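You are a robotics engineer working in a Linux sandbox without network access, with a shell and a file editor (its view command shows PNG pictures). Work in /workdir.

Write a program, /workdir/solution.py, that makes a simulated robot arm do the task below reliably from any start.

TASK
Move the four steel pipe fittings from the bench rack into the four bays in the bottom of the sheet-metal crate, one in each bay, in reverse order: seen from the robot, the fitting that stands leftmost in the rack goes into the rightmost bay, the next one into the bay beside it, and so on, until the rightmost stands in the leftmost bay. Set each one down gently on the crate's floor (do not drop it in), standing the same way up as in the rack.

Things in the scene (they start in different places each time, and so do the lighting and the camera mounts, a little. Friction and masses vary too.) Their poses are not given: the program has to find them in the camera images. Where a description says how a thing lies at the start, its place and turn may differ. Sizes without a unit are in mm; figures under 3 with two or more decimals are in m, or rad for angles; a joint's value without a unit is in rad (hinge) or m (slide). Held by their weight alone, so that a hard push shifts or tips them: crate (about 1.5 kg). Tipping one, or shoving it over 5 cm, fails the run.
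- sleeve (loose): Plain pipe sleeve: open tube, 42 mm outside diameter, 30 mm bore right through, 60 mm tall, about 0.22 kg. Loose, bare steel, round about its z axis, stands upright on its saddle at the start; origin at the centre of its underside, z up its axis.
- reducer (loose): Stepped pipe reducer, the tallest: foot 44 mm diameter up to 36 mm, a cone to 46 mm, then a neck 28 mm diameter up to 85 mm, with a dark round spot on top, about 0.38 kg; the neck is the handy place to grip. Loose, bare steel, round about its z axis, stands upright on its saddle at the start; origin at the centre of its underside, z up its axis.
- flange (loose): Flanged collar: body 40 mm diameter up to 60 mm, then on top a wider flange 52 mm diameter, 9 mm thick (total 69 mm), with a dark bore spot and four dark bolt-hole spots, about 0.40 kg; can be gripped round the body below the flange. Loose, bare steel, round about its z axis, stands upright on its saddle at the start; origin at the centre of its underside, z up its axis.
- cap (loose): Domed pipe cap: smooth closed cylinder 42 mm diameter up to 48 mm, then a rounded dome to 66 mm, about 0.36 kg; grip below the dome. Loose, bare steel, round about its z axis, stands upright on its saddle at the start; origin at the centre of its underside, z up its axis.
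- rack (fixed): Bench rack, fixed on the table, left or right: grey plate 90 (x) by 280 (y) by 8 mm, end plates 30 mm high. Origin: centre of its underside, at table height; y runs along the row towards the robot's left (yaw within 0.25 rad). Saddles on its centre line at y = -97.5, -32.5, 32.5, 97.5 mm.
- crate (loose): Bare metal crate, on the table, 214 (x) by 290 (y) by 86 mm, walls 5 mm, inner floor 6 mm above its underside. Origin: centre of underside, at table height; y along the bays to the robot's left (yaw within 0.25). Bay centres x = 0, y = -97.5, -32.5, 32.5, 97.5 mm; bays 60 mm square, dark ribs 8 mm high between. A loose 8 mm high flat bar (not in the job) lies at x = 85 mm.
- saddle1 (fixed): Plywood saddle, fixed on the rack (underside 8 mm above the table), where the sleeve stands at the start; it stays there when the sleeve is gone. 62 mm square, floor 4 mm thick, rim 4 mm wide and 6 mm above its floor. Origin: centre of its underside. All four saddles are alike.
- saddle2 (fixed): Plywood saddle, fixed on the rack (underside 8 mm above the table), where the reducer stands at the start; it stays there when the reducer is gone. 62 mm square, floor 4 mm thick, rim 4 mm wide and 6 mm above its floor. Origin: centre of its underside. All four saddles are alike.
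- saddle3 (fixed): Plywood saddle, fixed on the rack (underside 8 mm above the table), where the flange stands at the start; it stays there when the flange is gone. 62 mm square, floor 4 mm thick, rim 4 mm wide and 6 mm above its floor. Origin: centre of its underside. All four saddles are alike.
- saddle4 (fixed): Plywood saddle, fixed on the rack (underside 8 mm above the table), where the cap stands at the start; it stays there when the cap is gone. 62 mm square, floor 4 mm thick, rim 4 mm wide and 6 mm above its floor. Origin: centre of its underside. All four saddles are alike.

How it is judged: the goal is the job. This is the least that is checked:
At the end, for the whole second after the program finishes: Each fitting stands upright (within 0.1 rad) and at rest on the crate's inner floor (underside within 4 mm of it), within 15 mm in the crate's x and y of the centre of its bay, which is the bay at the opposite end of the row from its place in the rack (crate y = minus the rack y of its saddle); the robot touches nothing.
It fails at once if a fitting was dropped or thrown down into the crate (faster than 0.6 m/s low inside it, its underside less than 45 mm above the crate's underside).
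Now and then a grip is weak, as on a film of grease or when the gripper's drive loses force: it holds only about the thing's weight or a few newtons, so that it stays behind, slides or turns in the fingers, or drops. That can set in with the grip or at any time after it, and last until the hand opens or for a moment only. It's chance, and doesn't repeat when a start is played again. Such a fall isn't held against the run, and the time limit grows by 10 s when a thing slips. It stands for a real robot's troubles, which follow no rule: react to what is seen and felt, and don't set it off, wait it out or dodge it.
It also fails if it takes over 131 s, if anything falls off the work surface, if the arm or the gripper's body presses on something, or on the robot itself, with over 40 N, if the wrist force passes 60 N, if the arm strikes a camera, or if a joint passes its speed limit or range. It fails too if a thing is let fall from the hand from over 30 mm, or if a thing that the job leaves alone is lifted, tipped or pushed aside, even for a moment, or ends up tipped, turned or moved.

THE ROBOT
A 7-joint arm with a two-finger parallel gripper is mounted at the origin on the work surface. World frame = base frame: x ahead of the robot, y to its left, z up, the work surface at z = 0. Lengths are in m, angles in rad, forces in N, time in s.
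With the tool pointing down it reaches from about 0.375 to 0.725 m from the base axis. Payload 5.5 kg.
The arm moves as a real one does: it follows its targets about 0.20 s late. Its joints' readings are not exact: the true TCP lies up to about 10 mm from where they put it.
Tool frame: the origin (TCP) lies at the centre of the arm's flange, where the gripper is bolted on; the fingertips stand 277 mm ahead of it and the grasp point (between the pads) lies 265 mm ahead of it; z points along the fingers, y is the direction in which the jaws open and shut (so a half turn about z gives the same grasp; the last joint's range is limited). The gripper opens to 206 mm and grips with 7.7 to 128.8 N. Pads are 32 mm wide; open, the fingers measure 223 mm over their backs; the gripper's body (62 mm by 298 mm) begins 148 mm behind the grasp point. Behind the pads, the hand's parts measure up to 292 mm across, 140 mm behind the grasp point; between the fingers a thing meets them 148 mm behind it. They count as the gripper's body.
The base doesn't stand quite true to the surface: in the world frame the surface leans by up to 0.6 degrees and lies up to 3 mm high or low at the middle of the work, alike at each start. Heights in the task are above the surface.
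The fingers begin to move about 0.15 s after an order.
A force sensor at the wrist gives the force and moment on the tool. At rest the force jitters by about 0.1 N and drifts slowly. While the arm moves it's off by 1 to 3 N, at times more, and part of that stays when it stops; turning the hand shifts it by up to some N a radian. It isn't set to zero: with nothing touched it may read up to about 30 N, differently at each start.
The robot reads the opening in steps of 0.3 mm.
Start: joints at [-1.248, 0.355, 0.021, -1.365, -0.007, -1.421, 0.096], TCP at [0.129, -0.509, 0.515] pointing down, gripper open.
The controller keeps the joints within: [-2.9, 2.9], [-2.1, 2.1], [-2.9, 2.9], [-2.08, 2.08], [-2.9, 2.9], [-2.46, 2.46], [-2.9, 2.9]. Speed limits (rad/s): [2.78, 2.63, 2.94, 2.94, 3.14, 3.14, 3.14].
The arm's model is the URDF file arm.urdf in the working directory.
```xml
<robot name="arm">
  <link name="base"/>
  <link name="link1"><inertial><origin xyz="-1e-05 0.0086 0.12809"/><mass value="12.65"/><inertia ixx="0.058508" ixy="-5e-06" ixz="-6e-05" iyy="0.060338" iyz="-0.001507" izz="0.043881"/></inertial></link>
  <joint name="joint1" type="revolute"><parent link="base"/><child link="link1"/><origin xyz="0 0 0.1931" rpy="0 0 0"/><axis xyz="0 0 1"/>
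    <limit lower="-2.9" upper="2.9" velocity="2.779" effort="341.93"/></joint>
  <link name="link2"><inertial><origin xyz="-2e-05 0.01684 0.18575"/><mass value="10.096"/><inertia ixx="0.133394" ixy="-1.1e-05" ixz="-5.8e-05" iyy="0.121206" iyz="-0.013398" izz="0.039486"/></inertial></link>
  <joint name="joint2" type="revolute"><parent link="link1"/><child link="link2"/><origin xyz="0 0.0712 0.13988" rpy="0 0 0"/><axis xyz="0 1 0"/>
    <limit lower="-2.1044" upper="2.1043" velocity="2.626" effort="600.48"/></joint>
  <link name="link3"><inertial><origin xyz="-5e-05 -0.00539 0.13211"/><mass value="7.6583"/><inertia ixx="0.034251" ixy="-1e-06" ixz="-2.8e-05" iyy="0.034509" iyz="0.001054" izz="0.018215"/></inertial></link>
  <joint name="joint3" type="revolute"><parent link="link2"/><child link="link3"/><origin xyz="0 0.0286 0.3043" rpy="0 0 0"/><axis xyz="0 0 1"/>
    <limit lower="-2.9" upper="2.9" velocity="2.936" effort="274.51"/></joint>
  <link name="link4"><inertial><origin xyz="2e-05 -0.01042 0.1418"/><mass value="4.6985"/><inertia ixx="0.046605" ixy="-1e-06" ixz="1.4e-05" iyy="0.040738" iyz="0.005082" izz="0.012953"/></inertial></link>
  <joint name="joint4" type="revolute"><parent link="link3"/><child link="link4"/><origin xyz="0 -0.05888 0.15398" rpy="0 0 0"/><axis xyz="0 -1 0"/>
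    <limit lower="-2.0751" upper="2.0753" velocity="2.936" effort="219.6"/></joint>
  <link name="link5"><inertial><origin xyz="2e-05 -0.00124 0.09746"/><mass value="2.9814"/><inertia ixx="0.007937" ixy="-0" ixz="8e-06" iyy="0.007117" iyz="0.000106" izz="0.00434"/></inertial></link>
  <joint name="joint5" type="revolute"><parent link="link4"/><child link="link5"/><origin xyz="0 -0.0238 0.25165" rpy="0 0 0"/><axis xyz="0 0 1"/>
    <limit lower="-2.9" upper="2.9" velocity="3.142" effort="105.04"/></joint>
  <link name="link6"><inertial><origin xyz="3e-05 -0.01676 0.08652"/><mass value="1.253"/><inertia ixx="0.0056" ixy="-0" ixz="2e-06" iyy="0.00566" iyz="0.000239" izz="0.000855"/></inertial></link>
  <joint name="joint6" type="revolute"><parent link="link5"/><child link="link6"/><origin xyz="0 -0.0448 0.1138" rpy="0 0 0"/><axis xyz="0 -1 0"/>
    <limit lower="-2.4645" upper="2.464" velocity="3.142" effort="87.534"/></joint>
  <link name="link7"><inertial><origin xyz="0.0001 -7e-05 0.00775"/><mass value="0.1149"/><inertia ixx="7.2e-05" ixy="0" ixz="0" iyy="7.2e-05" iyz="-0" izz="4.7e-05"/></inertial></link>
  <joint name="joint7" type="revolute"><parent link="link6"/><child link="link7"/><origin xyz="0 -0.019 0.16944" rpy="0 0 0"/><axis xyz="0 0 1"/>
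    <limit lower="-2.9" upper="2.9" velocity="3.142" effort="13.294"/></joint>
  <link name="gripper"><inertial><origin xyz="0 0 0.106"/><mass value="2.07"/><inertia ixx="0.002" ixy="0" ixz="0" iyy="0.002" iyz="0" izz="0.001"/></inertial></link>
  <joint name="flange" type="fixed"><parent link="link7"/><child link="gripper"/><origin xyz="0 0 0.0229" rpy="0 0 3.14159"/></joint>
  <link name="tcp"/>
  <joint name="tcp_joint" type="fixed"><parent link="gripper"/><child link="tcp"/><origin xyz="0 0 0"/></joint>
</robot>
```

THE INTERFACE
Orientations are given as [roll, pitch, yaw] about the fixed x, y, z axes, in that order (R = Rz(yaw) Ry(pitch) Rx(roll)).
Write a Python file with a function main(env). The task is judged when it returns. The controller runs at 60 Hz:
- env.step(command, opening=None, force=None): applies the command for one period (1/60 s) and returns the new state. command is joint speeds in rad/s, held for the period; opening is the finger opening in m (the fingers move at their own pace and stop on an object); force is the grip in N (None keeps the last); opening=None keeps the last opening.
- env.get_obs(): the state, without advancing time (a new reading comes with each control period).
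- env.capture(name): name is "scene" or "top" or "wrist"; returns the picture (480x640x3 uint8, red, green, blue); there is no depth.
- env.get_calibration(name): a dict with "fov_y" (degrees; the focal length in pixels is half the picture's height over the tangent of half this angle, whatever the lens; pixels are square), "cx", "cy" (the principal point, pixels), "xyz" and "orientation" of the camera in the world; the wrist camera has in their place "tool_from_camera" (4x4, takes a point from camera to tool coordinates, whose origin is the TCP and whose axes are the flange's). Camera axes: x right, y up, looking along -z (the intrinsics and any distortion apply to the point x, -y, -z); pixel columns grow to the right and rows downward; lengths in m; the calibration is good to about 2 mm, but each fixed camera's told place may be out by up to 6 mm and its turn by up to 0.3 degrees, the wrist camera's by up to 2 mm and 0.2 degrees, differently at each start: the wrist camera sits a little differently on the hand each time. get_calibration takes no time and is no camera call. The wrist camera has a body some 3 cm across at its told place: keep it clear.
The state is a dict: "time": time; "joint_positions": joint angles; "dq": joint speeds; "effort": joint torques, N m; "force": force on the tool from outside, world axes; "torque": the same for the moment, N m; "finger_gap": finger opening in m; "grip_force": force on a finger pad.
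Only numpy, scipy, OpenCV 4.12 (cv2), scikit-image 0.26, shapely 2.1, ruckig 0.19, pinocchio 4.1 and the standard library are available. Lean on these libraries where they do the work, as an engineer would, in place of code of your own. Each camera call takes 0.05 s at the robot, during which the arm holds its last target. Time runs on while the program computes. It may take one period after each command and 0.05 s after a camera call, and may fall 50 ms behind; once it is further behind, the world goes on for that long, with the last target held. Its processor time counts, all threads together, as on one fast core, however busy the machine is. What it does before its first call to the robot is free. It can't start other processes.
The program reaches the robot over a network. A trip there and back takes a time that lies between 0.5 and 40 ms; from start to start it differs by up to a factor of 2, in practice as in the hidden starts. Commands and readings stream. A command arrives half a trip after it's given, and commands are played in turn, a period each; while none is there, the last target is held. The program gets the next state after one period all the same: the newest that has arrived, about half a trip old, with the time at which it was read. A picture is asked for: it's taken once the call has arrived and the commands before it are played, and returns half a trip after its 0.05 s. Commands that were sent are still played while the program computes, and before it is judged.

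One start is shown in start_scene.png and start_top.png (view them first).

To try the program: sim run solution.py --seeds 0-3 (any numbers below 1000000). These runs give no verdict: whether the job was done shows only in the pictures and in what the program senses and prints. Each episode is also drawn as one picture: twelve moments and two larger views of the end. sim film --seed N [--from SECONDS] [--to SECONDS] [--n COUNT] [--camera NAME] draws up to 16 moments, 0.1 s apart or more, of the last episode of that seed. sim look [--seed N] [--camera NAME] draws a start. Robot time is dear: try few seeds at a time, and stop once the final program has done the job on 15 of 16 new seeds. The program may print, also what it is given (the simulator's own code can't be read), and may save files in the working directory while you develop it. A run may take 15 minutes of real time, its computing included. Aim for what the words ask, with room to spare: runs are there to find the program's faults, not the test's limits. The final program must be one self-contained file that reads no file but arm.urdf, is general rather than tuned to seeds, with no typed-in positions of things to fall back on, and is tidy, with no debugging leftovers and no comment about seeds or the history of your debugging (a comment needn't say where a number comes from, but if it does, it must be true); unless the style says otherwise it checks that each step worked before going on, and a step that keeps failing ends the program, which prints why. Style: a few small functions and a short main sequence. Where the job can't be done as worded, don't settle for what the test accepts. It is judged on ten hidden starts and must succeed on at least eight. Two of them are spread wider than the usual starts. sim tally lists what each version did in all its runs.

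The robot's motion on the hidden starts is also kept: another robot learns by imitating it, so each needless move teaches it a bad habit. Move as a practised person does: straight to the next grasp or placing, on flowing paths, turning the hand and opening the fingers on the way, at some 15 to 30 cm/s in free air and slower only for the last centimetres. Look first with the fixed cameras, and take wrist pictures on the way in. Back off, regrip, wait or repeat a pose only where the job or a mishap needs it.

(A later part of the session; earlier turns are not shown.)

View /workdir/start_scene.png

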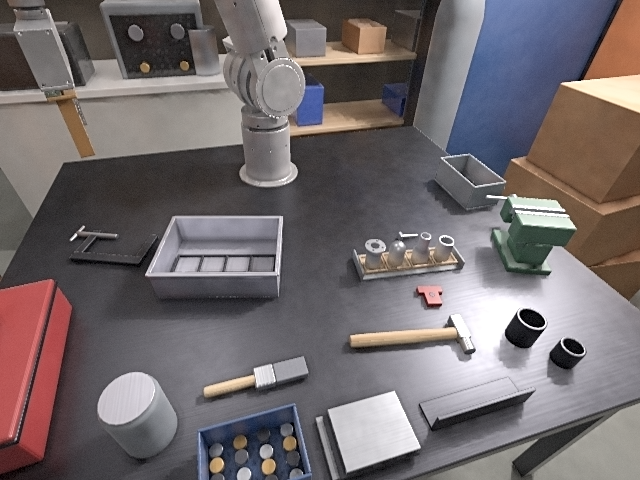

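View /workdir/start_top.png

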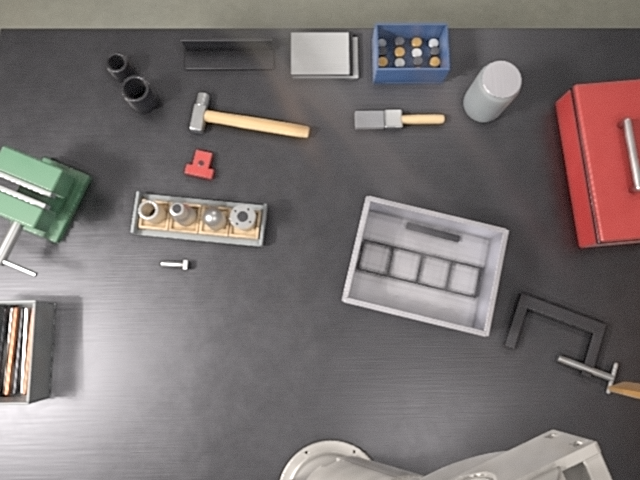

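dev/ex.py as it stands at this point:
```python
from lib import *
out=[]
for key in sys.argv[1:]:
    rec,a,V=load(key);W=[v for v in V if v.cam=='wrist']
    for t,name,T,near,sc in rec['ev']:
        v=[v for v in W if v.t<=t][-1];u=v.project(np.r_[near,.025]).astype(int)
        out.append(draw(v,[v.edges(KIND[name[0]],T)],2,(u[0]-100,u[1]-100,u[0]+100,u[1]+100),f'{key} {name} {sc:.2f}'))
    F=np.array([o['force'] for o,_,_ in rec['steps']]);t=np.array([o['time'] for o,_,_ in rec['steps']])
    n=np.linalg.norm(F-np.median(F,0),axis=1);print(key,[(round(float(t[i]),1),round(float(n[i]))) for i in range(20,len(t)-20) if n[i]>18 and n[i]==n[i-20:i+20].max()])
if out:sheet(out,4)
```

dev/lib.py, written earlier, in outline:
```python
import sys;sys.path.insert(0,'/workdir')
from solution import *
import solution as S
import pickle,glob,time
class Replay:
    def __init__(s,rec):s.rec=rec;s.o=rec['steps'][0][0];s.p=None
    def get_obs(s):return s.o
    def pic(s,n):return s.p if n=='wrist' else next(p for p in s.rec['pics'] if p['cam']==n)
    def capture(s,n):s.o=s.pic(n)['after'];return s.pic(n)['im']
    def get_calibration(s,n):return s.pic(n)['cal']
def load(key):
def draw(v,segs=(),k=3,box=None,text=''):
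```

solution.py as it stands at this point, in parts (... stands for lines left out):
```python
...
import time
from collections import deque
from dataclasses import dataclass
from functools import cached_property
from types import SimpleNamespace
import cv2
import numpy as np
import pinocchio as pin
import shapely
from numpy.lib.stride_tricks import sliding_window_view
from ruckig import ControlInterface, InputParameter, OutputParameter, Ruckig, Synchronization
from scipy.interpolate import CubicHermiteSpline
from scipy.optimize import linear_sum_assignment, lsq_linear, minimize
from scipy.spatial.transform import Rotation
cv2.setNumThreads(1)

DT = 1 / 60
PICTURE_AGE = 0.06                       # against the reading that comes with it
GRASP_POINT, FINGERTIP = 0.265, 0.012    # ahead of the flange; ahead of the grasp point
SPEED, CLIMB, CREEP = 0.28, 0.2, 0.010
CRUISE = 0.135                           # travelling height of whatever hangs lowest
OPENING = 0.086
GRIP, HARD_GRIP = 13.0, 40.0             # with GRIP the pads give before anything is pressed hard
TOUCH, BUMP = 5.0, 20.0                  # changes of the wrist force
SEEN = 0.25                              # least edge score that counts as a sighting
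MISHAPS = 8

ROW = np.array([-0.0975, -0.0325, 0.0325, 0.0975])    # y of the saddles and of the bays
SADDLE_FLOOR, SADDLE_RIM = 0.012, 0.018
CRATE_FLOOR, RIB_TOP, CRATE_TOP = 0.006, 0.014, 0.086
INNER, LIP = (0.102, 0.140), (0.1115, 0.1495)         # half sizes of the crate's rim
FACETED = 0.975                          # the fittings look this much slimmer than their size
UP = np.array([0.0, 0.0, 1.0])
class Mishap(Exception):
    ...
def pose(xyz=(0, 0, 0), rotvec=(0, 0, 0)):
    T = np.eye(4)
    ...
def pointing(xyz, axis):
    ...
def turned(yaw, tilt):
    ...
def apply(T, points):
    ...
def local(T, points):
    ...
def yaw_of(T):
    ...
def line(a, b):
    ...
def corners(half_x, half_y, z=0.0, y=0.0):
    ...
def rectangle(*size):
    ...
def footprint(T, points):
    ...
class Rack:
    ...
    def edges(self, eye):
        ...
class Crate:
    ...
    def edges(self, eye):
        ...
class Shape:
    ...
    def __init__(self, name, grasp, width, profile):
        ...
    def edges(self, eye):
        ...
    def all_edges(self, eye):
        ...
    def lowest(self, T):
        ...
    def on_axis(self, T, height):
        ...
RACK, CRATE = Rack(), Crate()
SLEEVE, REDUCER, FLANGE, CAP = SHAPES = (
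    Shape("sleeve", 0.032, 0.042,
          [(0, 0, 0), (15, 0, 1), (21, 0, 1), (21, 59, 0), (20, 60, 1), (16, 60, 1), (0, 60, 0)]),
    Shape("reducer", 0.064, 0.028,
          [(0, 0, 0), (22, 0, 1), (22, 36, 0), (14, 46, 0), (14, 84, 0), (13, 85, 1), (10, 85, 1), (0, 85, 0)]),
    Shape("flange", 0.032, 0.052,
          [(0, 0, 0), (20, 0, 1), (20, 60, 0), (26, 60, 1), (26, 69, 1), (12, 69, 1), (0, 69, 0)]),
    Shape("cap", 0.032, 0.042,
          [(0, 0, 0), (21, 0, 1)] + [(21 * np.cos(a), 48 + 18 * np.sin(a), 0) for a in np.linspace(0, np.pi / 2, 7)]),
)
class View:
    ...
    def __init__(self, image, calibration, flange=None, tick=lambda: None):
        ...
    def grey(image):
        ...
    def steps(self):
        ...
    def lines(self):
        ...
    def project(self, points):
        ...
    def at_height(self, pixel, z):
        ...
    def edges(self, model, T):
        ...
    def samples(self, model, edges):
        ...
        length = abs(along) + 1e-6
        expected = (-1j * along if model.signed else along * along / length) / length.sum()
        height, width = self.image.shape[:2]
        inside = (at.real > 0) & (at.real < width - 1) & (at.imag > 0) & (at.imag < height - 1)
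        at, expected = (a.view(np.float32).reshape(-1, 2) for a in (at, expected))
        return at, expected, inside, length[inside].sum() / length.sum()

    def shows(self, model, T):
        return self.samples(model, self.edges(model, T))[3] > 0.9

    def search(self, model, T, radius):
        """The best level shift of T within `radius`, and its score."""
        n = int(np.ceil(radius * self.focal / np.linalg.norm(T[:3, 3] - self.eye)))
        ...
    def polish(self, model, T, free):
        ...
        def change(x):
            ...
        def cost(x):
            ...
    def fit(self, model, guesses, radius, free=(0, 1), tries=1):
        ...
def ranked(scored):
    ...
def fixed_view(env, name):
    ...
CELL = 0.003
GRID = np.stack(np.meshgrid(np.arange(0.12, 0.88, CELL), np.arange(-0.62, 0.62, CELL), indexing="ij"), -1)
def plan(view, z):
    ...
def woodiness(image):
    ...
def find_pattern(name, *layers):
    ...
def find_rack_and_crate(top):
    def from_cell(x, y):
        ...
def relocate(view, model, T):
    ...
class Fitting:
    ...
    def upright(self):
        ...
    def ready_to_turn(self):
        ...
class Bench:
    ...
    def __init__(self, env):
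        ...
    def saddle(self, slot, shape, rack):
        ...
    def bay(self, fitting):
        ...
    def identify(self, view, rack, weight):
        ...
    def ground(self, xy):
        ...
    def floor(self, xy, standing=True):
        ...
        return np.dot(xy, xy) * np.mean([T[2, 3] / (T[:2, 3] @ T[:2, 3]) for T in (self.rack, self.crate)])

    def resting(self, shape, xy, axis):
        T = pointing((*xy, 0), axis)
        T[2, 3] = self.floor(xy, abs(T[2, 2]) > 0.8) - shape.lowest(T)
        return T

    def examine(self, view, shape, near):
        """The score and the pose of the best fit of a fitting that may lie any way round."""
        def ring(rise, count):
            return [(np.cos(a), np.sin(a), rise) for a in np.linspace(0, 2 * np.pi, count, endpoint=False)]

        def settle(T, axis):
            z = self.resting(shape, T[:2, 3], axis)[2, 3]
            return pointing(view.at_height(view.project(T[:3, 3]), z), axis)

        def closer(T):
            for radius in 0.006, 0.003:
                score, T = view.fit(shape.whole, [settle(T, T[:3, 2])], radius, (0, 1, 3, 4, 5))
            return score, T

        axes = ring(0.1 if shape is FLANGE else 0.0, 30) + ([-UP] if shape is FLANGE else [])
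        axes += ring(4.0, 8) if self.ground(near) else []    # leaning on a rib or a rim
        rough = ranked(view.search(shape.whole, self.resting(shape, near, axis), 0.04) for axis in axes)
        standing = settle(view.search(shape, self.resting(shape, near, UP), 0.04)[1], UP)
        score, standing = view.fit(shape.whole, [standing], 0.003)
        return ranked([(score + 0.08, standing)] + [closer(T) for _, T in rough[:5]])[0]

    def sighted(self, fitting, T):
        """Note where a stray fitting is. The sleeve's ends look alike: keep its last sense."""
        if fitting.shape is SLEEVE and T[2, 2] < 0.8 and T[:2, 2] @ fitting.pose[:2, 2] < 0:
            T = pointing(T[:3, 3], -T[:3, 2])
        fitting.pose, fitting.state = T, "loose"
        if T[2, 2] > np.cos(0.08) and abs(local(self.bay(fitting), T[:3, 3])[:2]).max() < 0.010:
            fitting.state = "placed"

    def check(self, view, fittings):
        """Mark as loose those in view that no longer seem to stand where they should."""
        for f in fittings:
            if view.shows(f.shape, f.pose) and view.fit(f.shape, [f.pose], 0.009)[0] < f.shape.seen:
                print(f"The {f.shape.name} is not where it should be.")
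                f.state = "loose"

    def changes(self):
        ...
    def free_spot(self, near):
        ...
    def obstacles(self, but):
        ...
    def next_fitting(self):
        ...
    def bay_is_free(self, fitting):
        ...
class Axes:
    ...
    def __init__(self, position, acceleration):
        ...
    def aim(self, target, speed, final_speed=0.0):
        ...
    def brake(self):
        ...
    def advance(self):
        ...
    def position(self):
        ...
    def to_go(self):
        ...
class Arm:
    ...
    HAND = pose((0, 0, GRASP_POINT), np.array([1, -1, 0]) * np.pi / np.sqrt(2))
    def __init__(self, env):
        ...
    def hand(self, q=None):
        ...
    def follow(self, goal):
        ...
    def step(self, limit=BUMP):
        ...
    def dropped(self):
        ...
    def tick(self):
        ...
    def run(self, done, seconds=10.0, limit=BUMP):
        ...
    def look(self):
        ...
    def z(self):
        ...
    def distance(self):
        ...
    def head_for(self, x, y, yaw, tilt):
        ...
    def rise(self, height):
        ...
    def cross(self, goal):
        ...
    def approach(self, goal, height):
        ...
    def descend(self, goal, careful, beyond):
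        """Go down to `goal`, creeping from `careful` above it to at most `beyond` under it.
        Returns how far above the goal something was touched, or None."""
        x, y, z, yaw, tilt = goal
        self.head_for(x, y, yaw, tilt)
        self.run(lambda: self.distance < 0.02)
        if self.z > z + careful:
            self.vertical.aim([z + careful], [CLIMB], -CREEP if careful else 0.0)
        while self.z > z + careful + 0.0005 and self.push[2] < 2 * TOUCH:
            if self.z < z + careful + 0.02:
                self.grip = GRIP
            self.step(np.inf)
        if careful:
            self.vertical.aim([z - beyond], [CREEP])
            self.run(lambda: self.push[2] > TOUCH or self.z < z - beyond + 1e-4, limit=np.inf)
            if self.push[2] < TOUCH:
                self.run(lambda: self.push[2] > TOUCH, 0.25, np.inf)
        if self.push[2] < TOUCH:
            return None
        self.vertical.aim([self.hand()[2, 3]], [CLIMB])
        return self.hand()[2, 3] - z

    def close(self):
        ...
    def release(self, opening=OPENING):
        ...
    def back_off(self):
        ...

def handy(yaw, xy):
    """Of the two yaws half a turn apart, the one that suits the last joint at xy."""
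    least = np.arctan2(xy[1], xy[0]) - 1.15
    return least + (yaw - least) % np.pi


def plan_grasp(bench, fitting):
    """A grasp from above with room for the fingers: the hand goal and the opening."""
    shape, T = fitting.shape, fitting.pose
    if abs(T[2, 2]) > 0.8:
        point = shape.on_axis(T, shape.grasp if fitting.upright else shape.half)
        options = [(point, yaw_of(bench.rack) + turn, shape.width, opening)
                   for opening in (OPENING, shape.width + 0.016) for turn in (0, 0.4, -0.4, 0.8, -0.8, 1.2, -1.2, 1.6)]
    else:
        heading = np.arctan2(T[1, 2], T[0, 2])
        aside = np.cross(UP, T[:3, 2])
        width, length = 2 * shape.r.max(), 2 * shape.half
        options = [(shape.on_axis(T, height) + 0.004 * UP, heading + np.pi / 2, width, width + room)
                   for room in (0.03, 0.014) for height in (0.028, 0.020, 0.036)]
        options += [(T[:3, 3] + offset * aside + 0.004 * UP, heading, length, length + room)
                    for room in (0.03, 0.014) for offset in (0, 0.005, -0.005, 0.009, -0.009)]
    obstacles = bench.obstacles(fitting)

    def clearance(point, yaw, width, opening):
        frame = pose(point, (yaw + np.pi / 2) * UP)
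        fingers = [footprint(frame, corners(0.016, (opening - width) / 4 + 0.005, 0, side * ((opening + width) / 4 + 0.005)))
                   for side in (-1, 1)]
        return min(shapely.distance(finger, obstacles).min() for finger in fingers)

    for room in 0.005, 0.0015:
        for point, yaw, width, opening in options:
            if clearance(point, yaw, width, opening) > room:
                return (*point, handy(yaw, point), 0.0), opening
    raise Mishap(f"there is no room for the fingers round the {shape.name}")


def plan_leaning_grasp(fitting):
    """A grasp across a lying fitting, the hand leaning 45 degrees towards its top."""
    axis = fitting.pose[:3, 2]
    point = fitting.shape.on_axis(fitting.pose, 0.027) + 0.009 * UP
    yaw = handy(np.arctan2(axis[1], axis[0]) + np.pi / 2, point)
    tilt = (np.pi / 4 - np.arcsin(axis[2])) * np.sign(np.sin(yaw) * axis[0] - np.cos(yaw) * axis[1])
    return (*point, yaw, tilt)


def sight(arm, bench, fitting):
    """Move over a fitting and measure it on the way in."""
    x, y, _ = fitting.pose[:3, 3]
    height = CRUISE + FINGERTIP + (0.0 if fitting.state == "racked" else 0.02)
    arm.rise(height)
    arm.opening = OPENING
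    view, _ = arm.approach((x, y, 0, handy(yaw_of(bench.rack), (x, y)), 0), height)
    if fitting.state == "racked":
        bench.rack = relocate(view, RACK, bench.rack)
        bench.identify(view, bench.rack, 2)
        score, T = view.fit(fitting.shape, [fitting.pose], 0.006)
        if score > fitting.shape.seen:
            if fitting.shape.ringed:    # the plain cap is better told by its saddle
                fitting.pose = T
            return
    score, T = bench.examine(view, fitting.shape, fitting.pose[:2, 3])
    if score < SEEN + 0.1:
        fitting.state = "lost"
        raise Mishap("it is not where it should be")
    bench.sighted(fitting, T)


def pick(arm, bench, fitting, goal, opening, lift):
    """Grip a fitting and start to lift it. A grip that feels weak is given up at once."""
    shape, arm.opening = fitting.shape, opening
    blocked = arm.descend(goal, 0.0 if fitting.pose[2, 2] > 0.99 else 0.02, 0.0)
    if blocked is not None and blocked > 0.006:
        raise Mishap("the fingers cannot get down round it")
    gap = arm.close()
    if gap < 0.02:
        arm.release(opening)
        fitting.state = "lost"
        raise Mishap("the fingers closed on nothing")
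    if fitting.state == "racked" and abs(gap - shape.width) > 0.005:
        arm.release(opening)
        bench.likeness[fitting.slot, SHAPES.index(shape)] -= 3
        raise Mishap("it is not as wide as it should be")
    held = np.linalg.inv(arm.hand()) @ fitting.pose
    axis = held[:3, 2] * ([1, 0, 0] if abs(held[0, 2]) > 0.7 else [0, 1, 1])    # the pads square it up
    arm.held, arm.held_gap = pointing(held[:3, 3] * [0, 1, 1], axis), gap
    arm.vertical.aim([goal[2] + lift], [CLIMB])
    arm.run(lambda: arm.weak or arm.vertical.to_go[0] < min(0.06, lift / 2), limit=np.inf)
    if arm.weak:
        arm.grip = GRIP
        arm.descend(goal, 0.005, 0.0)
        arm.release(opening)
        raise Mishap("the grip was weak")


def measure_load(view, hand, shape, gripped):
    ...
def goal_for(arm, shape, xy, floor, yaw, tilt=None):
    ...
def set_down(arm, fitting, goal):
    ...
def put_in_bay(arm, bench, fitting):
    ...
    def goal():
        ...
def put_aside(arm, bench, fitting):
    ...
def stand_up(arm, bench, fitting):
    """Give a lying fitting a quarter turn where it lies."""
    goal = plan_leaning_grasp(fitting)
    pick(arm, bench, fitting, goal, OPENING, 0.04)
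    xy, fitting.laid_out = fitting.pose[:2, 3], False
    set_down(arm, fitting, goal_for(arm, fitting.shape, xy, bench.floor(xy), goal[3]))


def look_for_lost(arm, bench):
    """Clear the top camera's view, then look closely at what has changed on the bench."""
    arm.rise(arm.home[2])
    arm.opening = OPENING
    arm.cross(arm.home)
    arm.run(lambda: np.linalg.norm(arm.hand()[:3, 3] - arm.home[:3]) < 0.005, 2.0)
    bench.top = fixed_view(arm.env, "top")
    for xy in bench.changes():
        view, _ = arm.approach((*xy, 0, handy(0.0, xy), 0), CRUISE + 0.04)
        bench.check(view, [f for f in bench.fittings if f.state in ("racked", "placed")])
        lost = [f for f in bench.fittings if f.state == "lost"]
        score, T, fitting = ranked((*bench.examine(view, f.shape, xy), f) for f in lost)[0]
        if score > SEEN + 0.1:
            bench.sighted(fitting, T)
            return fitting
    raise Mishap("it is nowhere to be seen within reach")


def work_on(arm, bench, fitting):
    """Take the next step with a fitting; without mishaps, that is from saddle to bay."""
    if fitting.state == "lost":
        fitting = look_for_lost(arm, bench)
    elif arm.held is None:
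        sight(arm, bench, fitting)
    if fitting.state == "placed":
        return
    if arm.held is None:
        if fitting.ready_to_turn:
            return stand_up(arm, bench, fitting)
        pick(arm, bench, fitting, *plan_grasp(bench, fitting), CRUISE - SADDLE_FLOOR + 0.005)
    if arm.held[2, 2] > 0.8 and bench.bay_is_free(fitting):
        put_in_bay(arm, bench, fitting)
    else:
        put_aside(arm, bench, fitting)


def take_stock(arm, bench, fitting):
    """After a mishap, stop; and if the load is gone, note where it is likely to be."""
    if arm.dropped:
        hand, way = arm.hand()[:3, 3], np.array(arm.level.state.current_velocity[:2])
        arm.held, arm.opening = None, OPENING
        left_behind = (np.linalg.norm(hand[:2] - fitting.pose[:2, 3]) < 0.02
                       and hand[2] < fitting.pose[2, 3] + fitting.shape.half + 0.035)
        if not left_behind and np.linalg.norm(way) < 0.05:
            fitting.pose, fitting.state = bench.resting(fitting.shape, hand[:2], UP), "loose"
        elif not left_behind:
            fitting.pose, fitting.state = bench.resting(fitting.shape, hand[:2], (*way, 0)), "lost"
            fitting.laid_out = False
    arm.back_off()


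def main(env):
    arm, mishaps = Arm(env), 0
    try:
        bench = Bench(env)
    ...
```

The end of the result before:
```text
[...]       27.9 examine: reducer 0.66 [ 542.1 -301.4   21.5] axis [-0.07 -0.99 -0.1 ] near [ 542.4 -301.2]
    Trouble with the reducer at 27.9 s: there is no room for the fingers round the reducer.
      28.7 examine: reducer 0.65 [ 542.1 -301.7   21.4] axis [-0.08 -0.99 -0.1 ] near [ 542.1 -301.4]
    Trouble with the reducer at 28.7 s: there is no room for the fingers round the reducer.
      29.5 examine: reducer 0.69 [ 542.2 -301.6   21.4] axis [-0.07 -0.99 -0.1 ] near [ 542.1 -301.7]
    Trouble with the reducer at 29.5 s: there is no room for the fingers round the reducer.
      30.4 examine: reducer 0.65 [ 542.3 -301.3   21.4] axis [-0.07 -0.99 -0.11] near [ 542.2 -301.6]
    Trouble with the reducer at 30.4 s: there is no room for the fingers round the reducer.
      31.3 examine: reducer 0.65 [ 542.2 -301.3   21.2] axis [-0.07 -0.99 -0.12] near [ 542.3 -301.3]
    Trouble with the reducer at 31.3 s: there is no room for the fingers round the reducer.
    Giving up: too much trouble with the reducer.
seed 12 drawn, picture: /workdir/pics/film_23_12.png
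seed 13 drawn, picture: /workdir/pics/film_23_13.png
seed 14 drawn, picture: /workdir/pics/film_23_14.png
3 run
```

```bash
cd /workdir; python3 dev/ex.py 7827 9522 2923
```

View /workdir/a.png

```text
7827 [(11.3, 20), (53.8, 19), (62.4, 25), (71.5, 23), (79.6, 22)]
9522 [(10.6, 29), (53.3, 28), (57.5, 29), (63.0, 28), (71.4, 21), (79.0, 31)]
2923 [(9.9, 19)]
```

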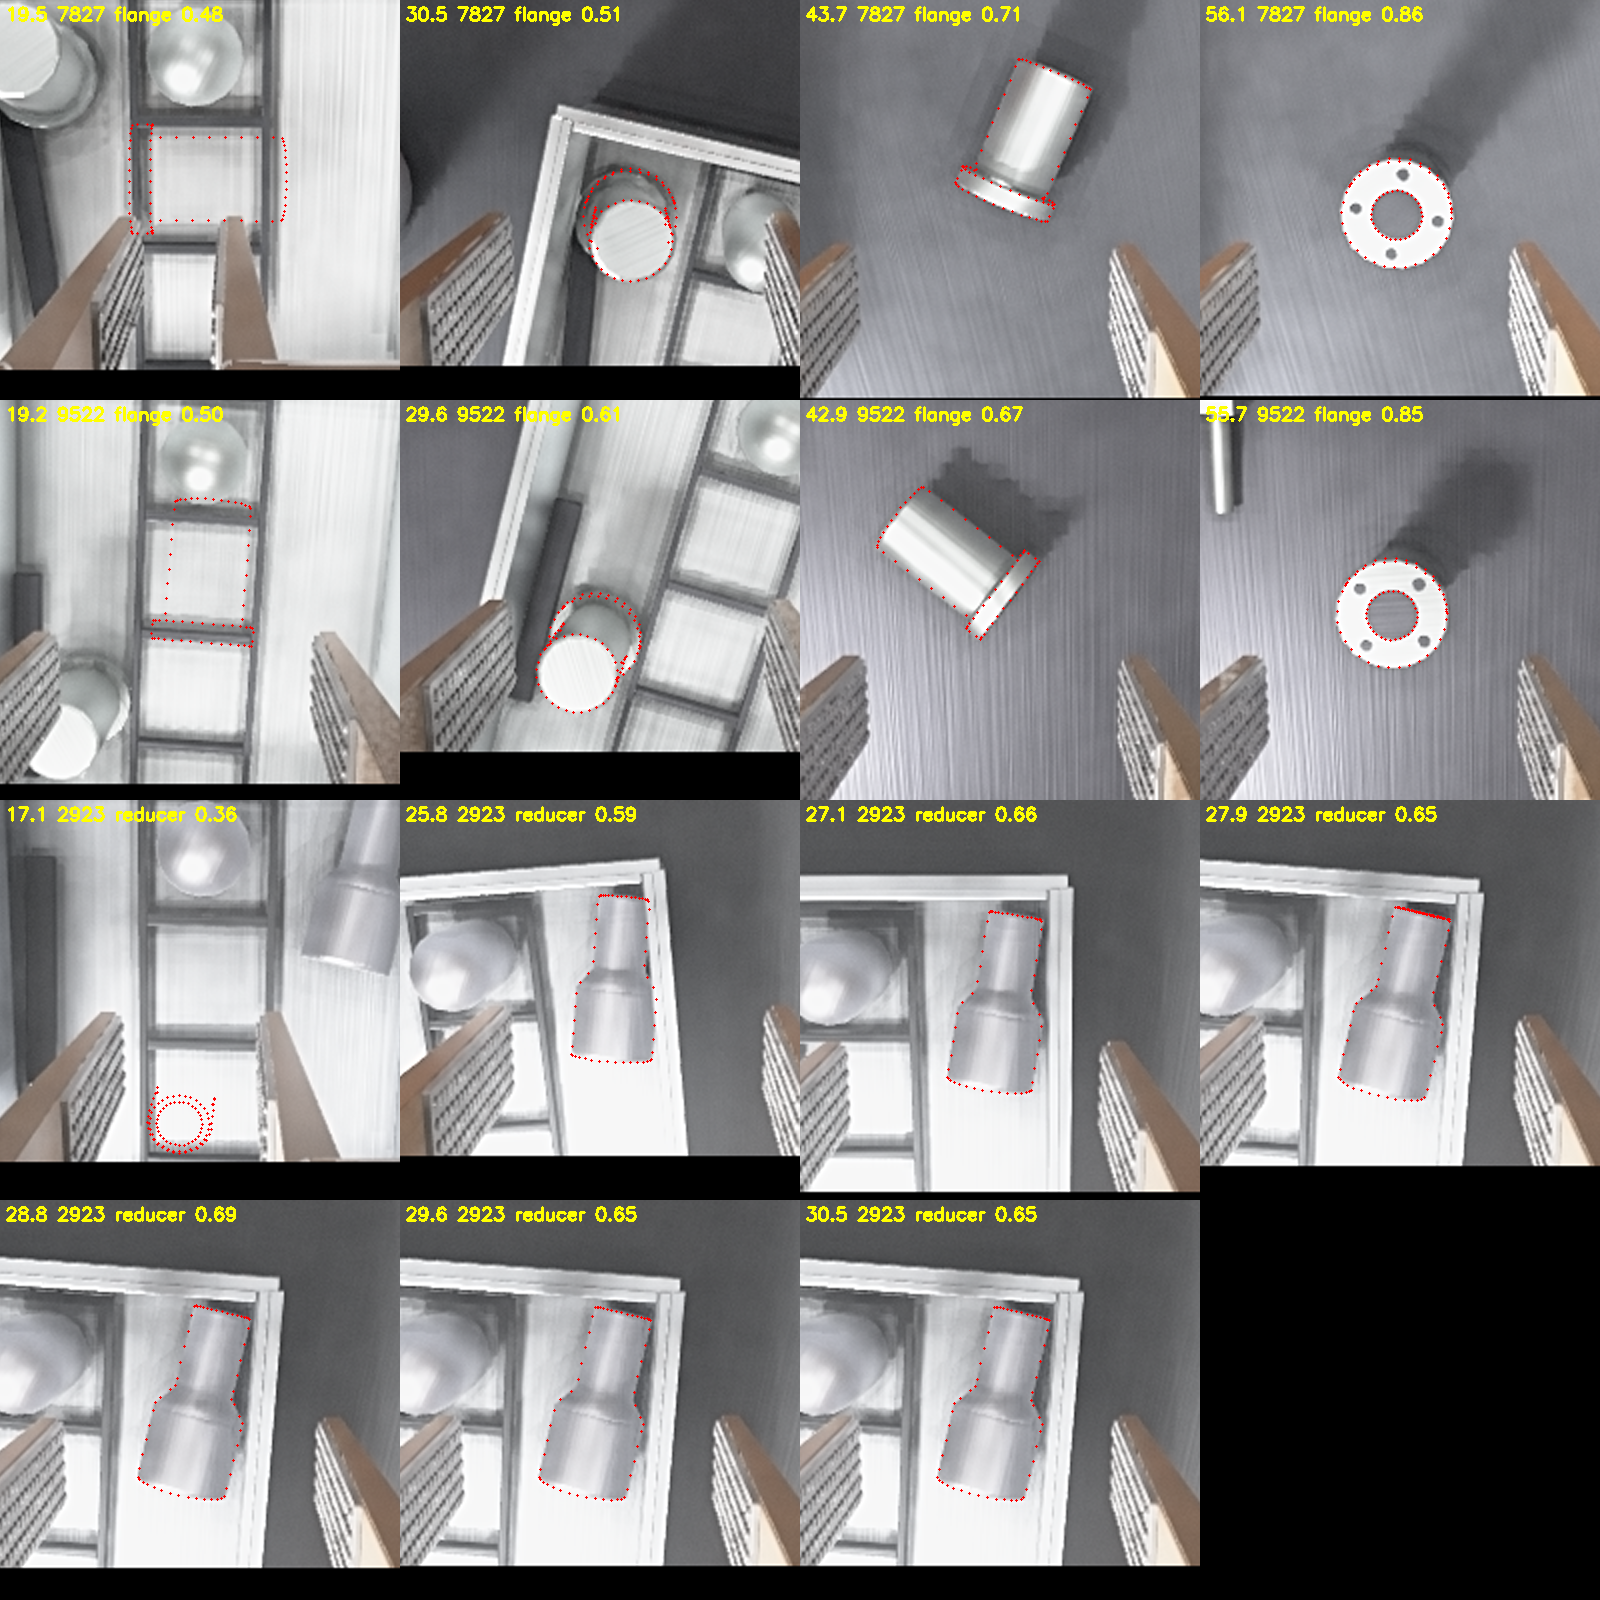

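```bash
cd /workdir; python3 - <<'E'
s=open('solution.py').read()
def rep(a,b):
    global s
    assert s.count(a)==1,(s.count(a),a)
    s=s.replace(a,b)
rep('''    def shows(self, model, T):''','''    def play_down(self, model, T):
        """Weaken the edges that belong to a known thing, lest they pass for a fitting's."""
        weight = np.ones(self.image.shape[:2], np.float32)
        cv2.polylines(weight, self.project(self.edges(model, T)).round().astype(np.int32), False, 0.3, 3)
        self.lines = self.lines * weight[..., None]

    def shows(self, model, T):''')
rep('''    def examine(self, view, shape, near):
        """The score and the pose of the best fit of a fitting that may lie any way round."""
''','''    def identify_stray(self, view, fittings, near):
        """Look for one of `fittings` near a place, and note its pose; returns it, or None."""
        if (abs(local(self.crate, [*near, 0])[:2]) < np.add(LIP, 0.03)).all():
            self.crate = relocate(view, CRATE, self.crate)
        view.play_down(CRATE, self.crate)
        view.play_down(RACK, self.rack)
        score, T, fitting = ranked((*self.examine(view, f.shape, near), f) for f in fittings)[0]
        if score < SEEN + 0.1:
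            return None
        if fitting.shape is SLEEVE and T[2, 2] < 0.8 and T[:2, 2] @ fitting.pose[:2, 2] < 0:
            T = pointing(T[:3, 3], -T[:3, 2])    # its ends look alike: keep the last sense
        in_bay = T[2, 2] > np.cos(0.08) and abs(local(self.bay(fitting), T[:3, 3])[:2]).max() < 0.010
        fitting.pose, fitting.state = T, "placed" if in_bay else "loose"
        return fitting

    def examine(self, view, shape, near):
        """The score and the pose of the best fit of a fitting that may lie any way round."""
''')
a=s.index("    def sighted");b=s.index("    def check(")
s=s[:a]+s[b:]
s=s.replace("identify_stray","find_stray")
rep('''    score, T = bench.examine(view, fitting.shape, fitting.pose[:2, 3])
    if score < SEEN + 0.1:
        fitting.state = "lost"
        raise Mishap("it is not where it should be")
    bench.sighted(fitting, T)
''','''    if not bench.find_stray(view, [fitting], fitting.pose[:2, 3]):
        fitting.state = "lost"
        raise Mishap("it is not where it should be")
''')
rep('''        lost = [f for f in bench.fittings if f.state == "lost"]
        score, T, fitting = ranked((*bench.examine(view, f.shape, xy), f) for f in lost)[0]
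        if score > SEEN + 0.1:
            bench.sighted(fitting, T)
            return fitting
''','''        if fitting := bench.find_stray(view, [f for f in bench.fittings if f.state == "lost"], xy):
            return fitting
''')
a=s.index("def plan_grasp");b=s.index("def plan_leaning")
s=s[:a]+'''def finger_room(frame, body, obstacles):
    """How far out along the frame's x a finger best goes down beside `body`, and its room."""
    points = local(frame, body)
    side = points[(abs(points[:, 1]) < 0.018) & (points[:, 2] > -FINGERTIP - 0.004), 0].max()
    options = []
    for out in max(OPENING / 2, side + 0.012), side + 0.008, side + 0.005, side + 0.003, side + 0.0015:
        finger = footprint(frame @ pose((out + FINGER / 2, 0, 0)), corners(FINGER / 2, PAD / 2))
        options.append((min(ROOMY, out - side, shapely.distance(finger, obstacles).min()), out))
        if options[-1][0] == ROOMY:
            break
    return ranked(options)[0]


def plan_grasp(bench, fitting):
    """The grasp from above that leaves the fingers most room, plainer ones first."""
    shape, T = fitting.shape, fitting.pose
    if abs(T[2, 2]) > 0.8:
        point = shape.on_axis(T, shape.grasp if fitting.upright else shape.half)
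        options = [(point, yaw_of(bench.rack) + turn) for turn in (0, 0.4, -0.4, 0.8, -0.8, 1.2, -1.2, 1.6)]
    else:
        heading, aside = np.arctan2(T[1, 2], T[0, 2]), np.cross(UP, T[:3, 2])
        across = [(shape.on_axis(T, height), heading + np.pi / 2 + turn)
                  for height in (0.028, 0.020, 0.036, 0.012) for turn in (0, 0.15, -0.15)]
        along = [(T[:3, 3] + offset * aside, heading) for offset in (0, 0.005, -0.005, 0.009, -0.009)]
        options = [(point + 0.004 * UP, yaw) for point, yaw in across + along]
    body, obstacles, plans = apply(T, shape.mesh.reshape(-1, 3)), bench.obstacles(fitting), []
    for point, yaw in options:
        (room_a, a), (room_b, b) = (finger_room(pose(point, (yaw + k * np.pi) * UP), body, obstacles) for k in (0, 1))
        middle = apply(pose(point, yaw * UP), [(a - b) / 2, 0, 0])
        plans.append((min(room_a, room_b), (*middle, handy(yaw, middle), 0.0), a + b))
        if plans[-1][0] == ROOMY:
            break
    room, goal, opening = ranked(plans)[0]
    if room <= 0:
        raise Mishap("there is no room for the fingers round it")
    careful = 0.08 if room < 0.003 else 0.0 if T[2, 2] > 0.99 else 0.02
    return goal, opening, careful


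'''+s[b:]
rep("OPENING = 0.086\n","FINGER, PAD = 0.0085, 0.032              # a finger's thickness and width\nOPENING, ROOMY = 0.086, 0.005            # the usual opening; ample room beside a finger\n")
rep("def pick(arm, bench, fitting, goal, opening, lift):","def pick(arm, bench, fitting, goal, opening, careful, lift):")
rep("arm.descend(goal, 0.0 if fitting.pose[2, 2] > 0.99 else 0.02, 0.0)","arm.descend(goal, careful, 0.0)")
rep("goal, OPENING, 0.04)","goal, OPENING, careful=0.015, lift=0.04)")
rep("*plan_grasp(bench, fitting), CRUISE - SADDLE_FLOOR + 0.005)","*plan_grasp(bench, fitting), lift=CRUISE - CRATE_FLOOR)")
rep("self.z < z - beyond + 1e-4, limit=np.inf)","self.z < z - beyond + 1e-4, limit=np.inf)")
a=s.index("def take_stock");b=s.index("def main")
s=s[:a]+'''def take_stock(arm, bench, fitting):
    """After a mishap, stop; and if the load is gone, note where it is likely to be."""
    if arm.dropped:
        (*xy, z), shape = arm.hand()[:3, 3], fitting.shape
        arm.held, arm.opening = None, OPENING
        if z - FINGERTIP - 2 * shape.half > bench.floor(xy) + 0.025:    # a real fall; it tends to topple forwards
            fitting.pose = bench.resting(shape, xy, (*(bench.crate - bench.rack)[:2, 3], 0))
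            fitting.state, fitting.laid_out = "lost", False
        elif np.linalg.norm(xy - fitting.pose[:2, 3]) > 0.02:
            fitting.pose, fitting.state = bench.resting(shape, xy, UP), "loose"
    arm.back_off()


'''+s[b:]
open('solution.py','w').write(s)
E
cat > dev/t24.py <<'E'
from lib import *
np.set_printoptions(precision=3,suppress=True,linewidth=220)
out=[]
for key in ('7827','9522','2923'):
    rec,a,V=load(key);W=[v for v in V if v.cam=='wrist'];b=Bench(a.env);b.rack=relocate(W[0],RACK,b.rack);b.crate=relocate(W[1],CRATE,b.crate);b.fittings[0].pose=b.bay(b.fittings[0]);b.fittings[0].state='placed'
    for t,name,T,near,sc in rec['ev'][:4]:
        v=[v for v in W if v.t<=t][-1];u=v.project(np.r_[near,.025]).astype(int);f=next(f for f in b.fittings if f.shape.name==name)
        r=b.find_stray(v,[f],near);s2,T=b.examine(v,f.shape,near)
        try:g=plan_grasp(b,f) if r else None
        except Mishap as e:g=e
        print(key,round(t,1),round(sc,2),round(s2,2),local(b.crate,T[:3,3]),T[:3,2],g if not isinstance(g,tuple) else np.r_[g[0],g[1],g[2]])
        out.append(draw(v,[v.edges(f.shape,T)],2,(u[0]-100,u[1]-100,u[0]+100,u[1]+100),f'{key} {name} {s2:.2f}'))
sheet(out,4)
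# standing fittings in saddles and bays must still be read as standing
for key,tr in TRUTH.items():
    rec,a,V=load(key);b=Bench(a.env);W=[v for v in V if v.cam=='wrist'];order=[f.slot for f in b.fittings]
    for n in range(len(W)//4):
        v0,v1,v2,v3=W[4*n:4*n+4];s=KIND[tr[order[n]]]
        if v2.gap<.025:continue
        try:b.rack=relocate(v0,RACK,b.rack);b.crate=relocate(v2,CRATE,b.crate)
        except Mishap:continue
        o=[]
        for v,T in((v0,b.saddle(order[n],s,b.rack)),(v3,b.crate@pose((0,-ROW[order[n]],.04)))):
            v.play_down(CRATE,b.crate);v.play_down(RACK,b.rack);sc,F=b.examine(v,s,T[:2,3]);o+=[f'{sc:.2f} up {F[2,2]:.2f} d {np.linalg.norm((F-T)[:2,3])*1e3:4.1f} |']
        print(key,s.name[0],*o)
E
python3 dev/t24.py
```

View /workdir/a.png

```text
7827 20.3 0.48 0.49 [-0.003 -0.041  0.037] [-0.98   0.179  0.092] [ 0.602 -0.295  0.038 -0.18   0.     0.096  0.02 ]
7827 31.2 0.51 0.5 [ 0.065 -0.091  0.042] [ 0.028  0.076 -0.997] [ 0.662 -0.353  0.04   1.023  0.     0.073  0.02 ]
7827 44.4 0.71 0.71 [-0.289 -0.065  0.025] [0.584 0.802 0.126] [ 0.314 -0.265  0.026 -0.63   0.     0.086  0.02 ]
7827 56.8 0.86 0.86 [-0.289 -0.069  0.035] [0. 0. 1.] [ 0.317 -0.264  0.03  -0.177  0.     0.086  0.   ]
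9522 20.0 0.5 0.38 [-0.003 -0.037  0.038] [-0.967  0.243  0.081] [ 0.468 -0.261  0.037  1.325  0.     0.067  0.02 ]
9522 30.3 0.61 0.55 [0.061 0.04  0.041] [-0.021  0.019 -1.   ] [ 0.517 -0.206  0.04  -0.135  0.     0.068  0.02 ]
9522 43.7 0.67 0.67 [-0.312  0.464  0.023] [-0.772  0.628  0.099] [0.282 0.295 0.025 0.888 0.    0.086 0.02 ]
9522 56.3 0.85 0.85 [-0.308  0.462  0.034] [0. 0. 1.] [ 0.28   0.296  0.03  -0.135  0.     0.086  0.   ]
2923 17.9 0.36 0.4 [-0.02  -0.039  0.035] [-0.996 -0.066 -0.061] [ 0.597 -0.247  0.034  0.066  0.     0.11   0.02 ]
2923 26.5 0.59 0.53 [-0.08  -0.087  0.027] [-0.074 -0.993 -0.089] [ 0.544 -0.287  0.024 -0.074  0.     0.086  0.02 ]
2923 27.9 0.66 0.68 [-0.08  -0.087  0.027] [-0.077 -0.994 -0.072] [ 0.543 -0.287  0.024 -0.077  0.     0.086  0.02 ]
2923 28.7 0.65 0.64 [-0.08  -0.087  0.027] [-0.074 -0.993 -0.095] [ 0.543 -0.287  0.025 -0.074  0.     0.086  0.02 ]
2233 f 0.55 up 0.96 d 12.5 | 0.50 up 1.00 d  4.5 |
2233 c 0.52 up 1.00 d  1.7 | 0.40 up 1.00 d  1.6 |
2233 s 0.54 up 1.00 d  1.9 | 0.52 up 1.00 d  2.8 |
2233 r 0.41 up 1.00 d  3.4 | 0.50 up 1.00 d  3.4 |
1450 c 0.44 up 1.00 d 16.3 | 0.41 up 1.00 d  6.8 |
1450 f 0.65 up 1.00 d  3.3 | 0.57 up 1.00 d  3.0 |
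1450 r 0.71 up 1.00 d  1.3 | 0.59 up 1.00 d  3.0 |
7543 s 0.61 up 1.00 d  2.5 | 0.56 up 1.00 d  0.9 |
7543 r 0.67 up 1.00 d  2.1 | 0.33 up 1.00 d 18.4 |
7543 c 0.49 up 1.00 d  3.3 | 0.47 up 1.00 d  6.8 |
7543 f 0.75 up 1.00 d  1.6 | 0.62 up 1.00 d  2.7 |
8574 f 0.58 up 1.00 d  2.8 | 0.56 up 1.00 d  4.0 |
1920 s 0.50 up 1.00 d  0.8 | 0.70 up 1.00 d  8.0 |
8073 r 0.55 up 1.00 d  1.2 | 0.58 up 1.00 d  4.3 |
8073 c 0.45 up 1.00 d  1.2 | 0.53 up 1.00 d 12.9 |
8073 f 0.45 up 1.00 d  1.4 | 0.63 up 1.00 d  2.3 |
8073 s 0.45 up 1.00 d  3.6 | 0.70 up 1.00 d  4.4 |
2625 c 0.40 up 1.00 d  0.4 | 0.42 up 1.00 d  9.3 |
```

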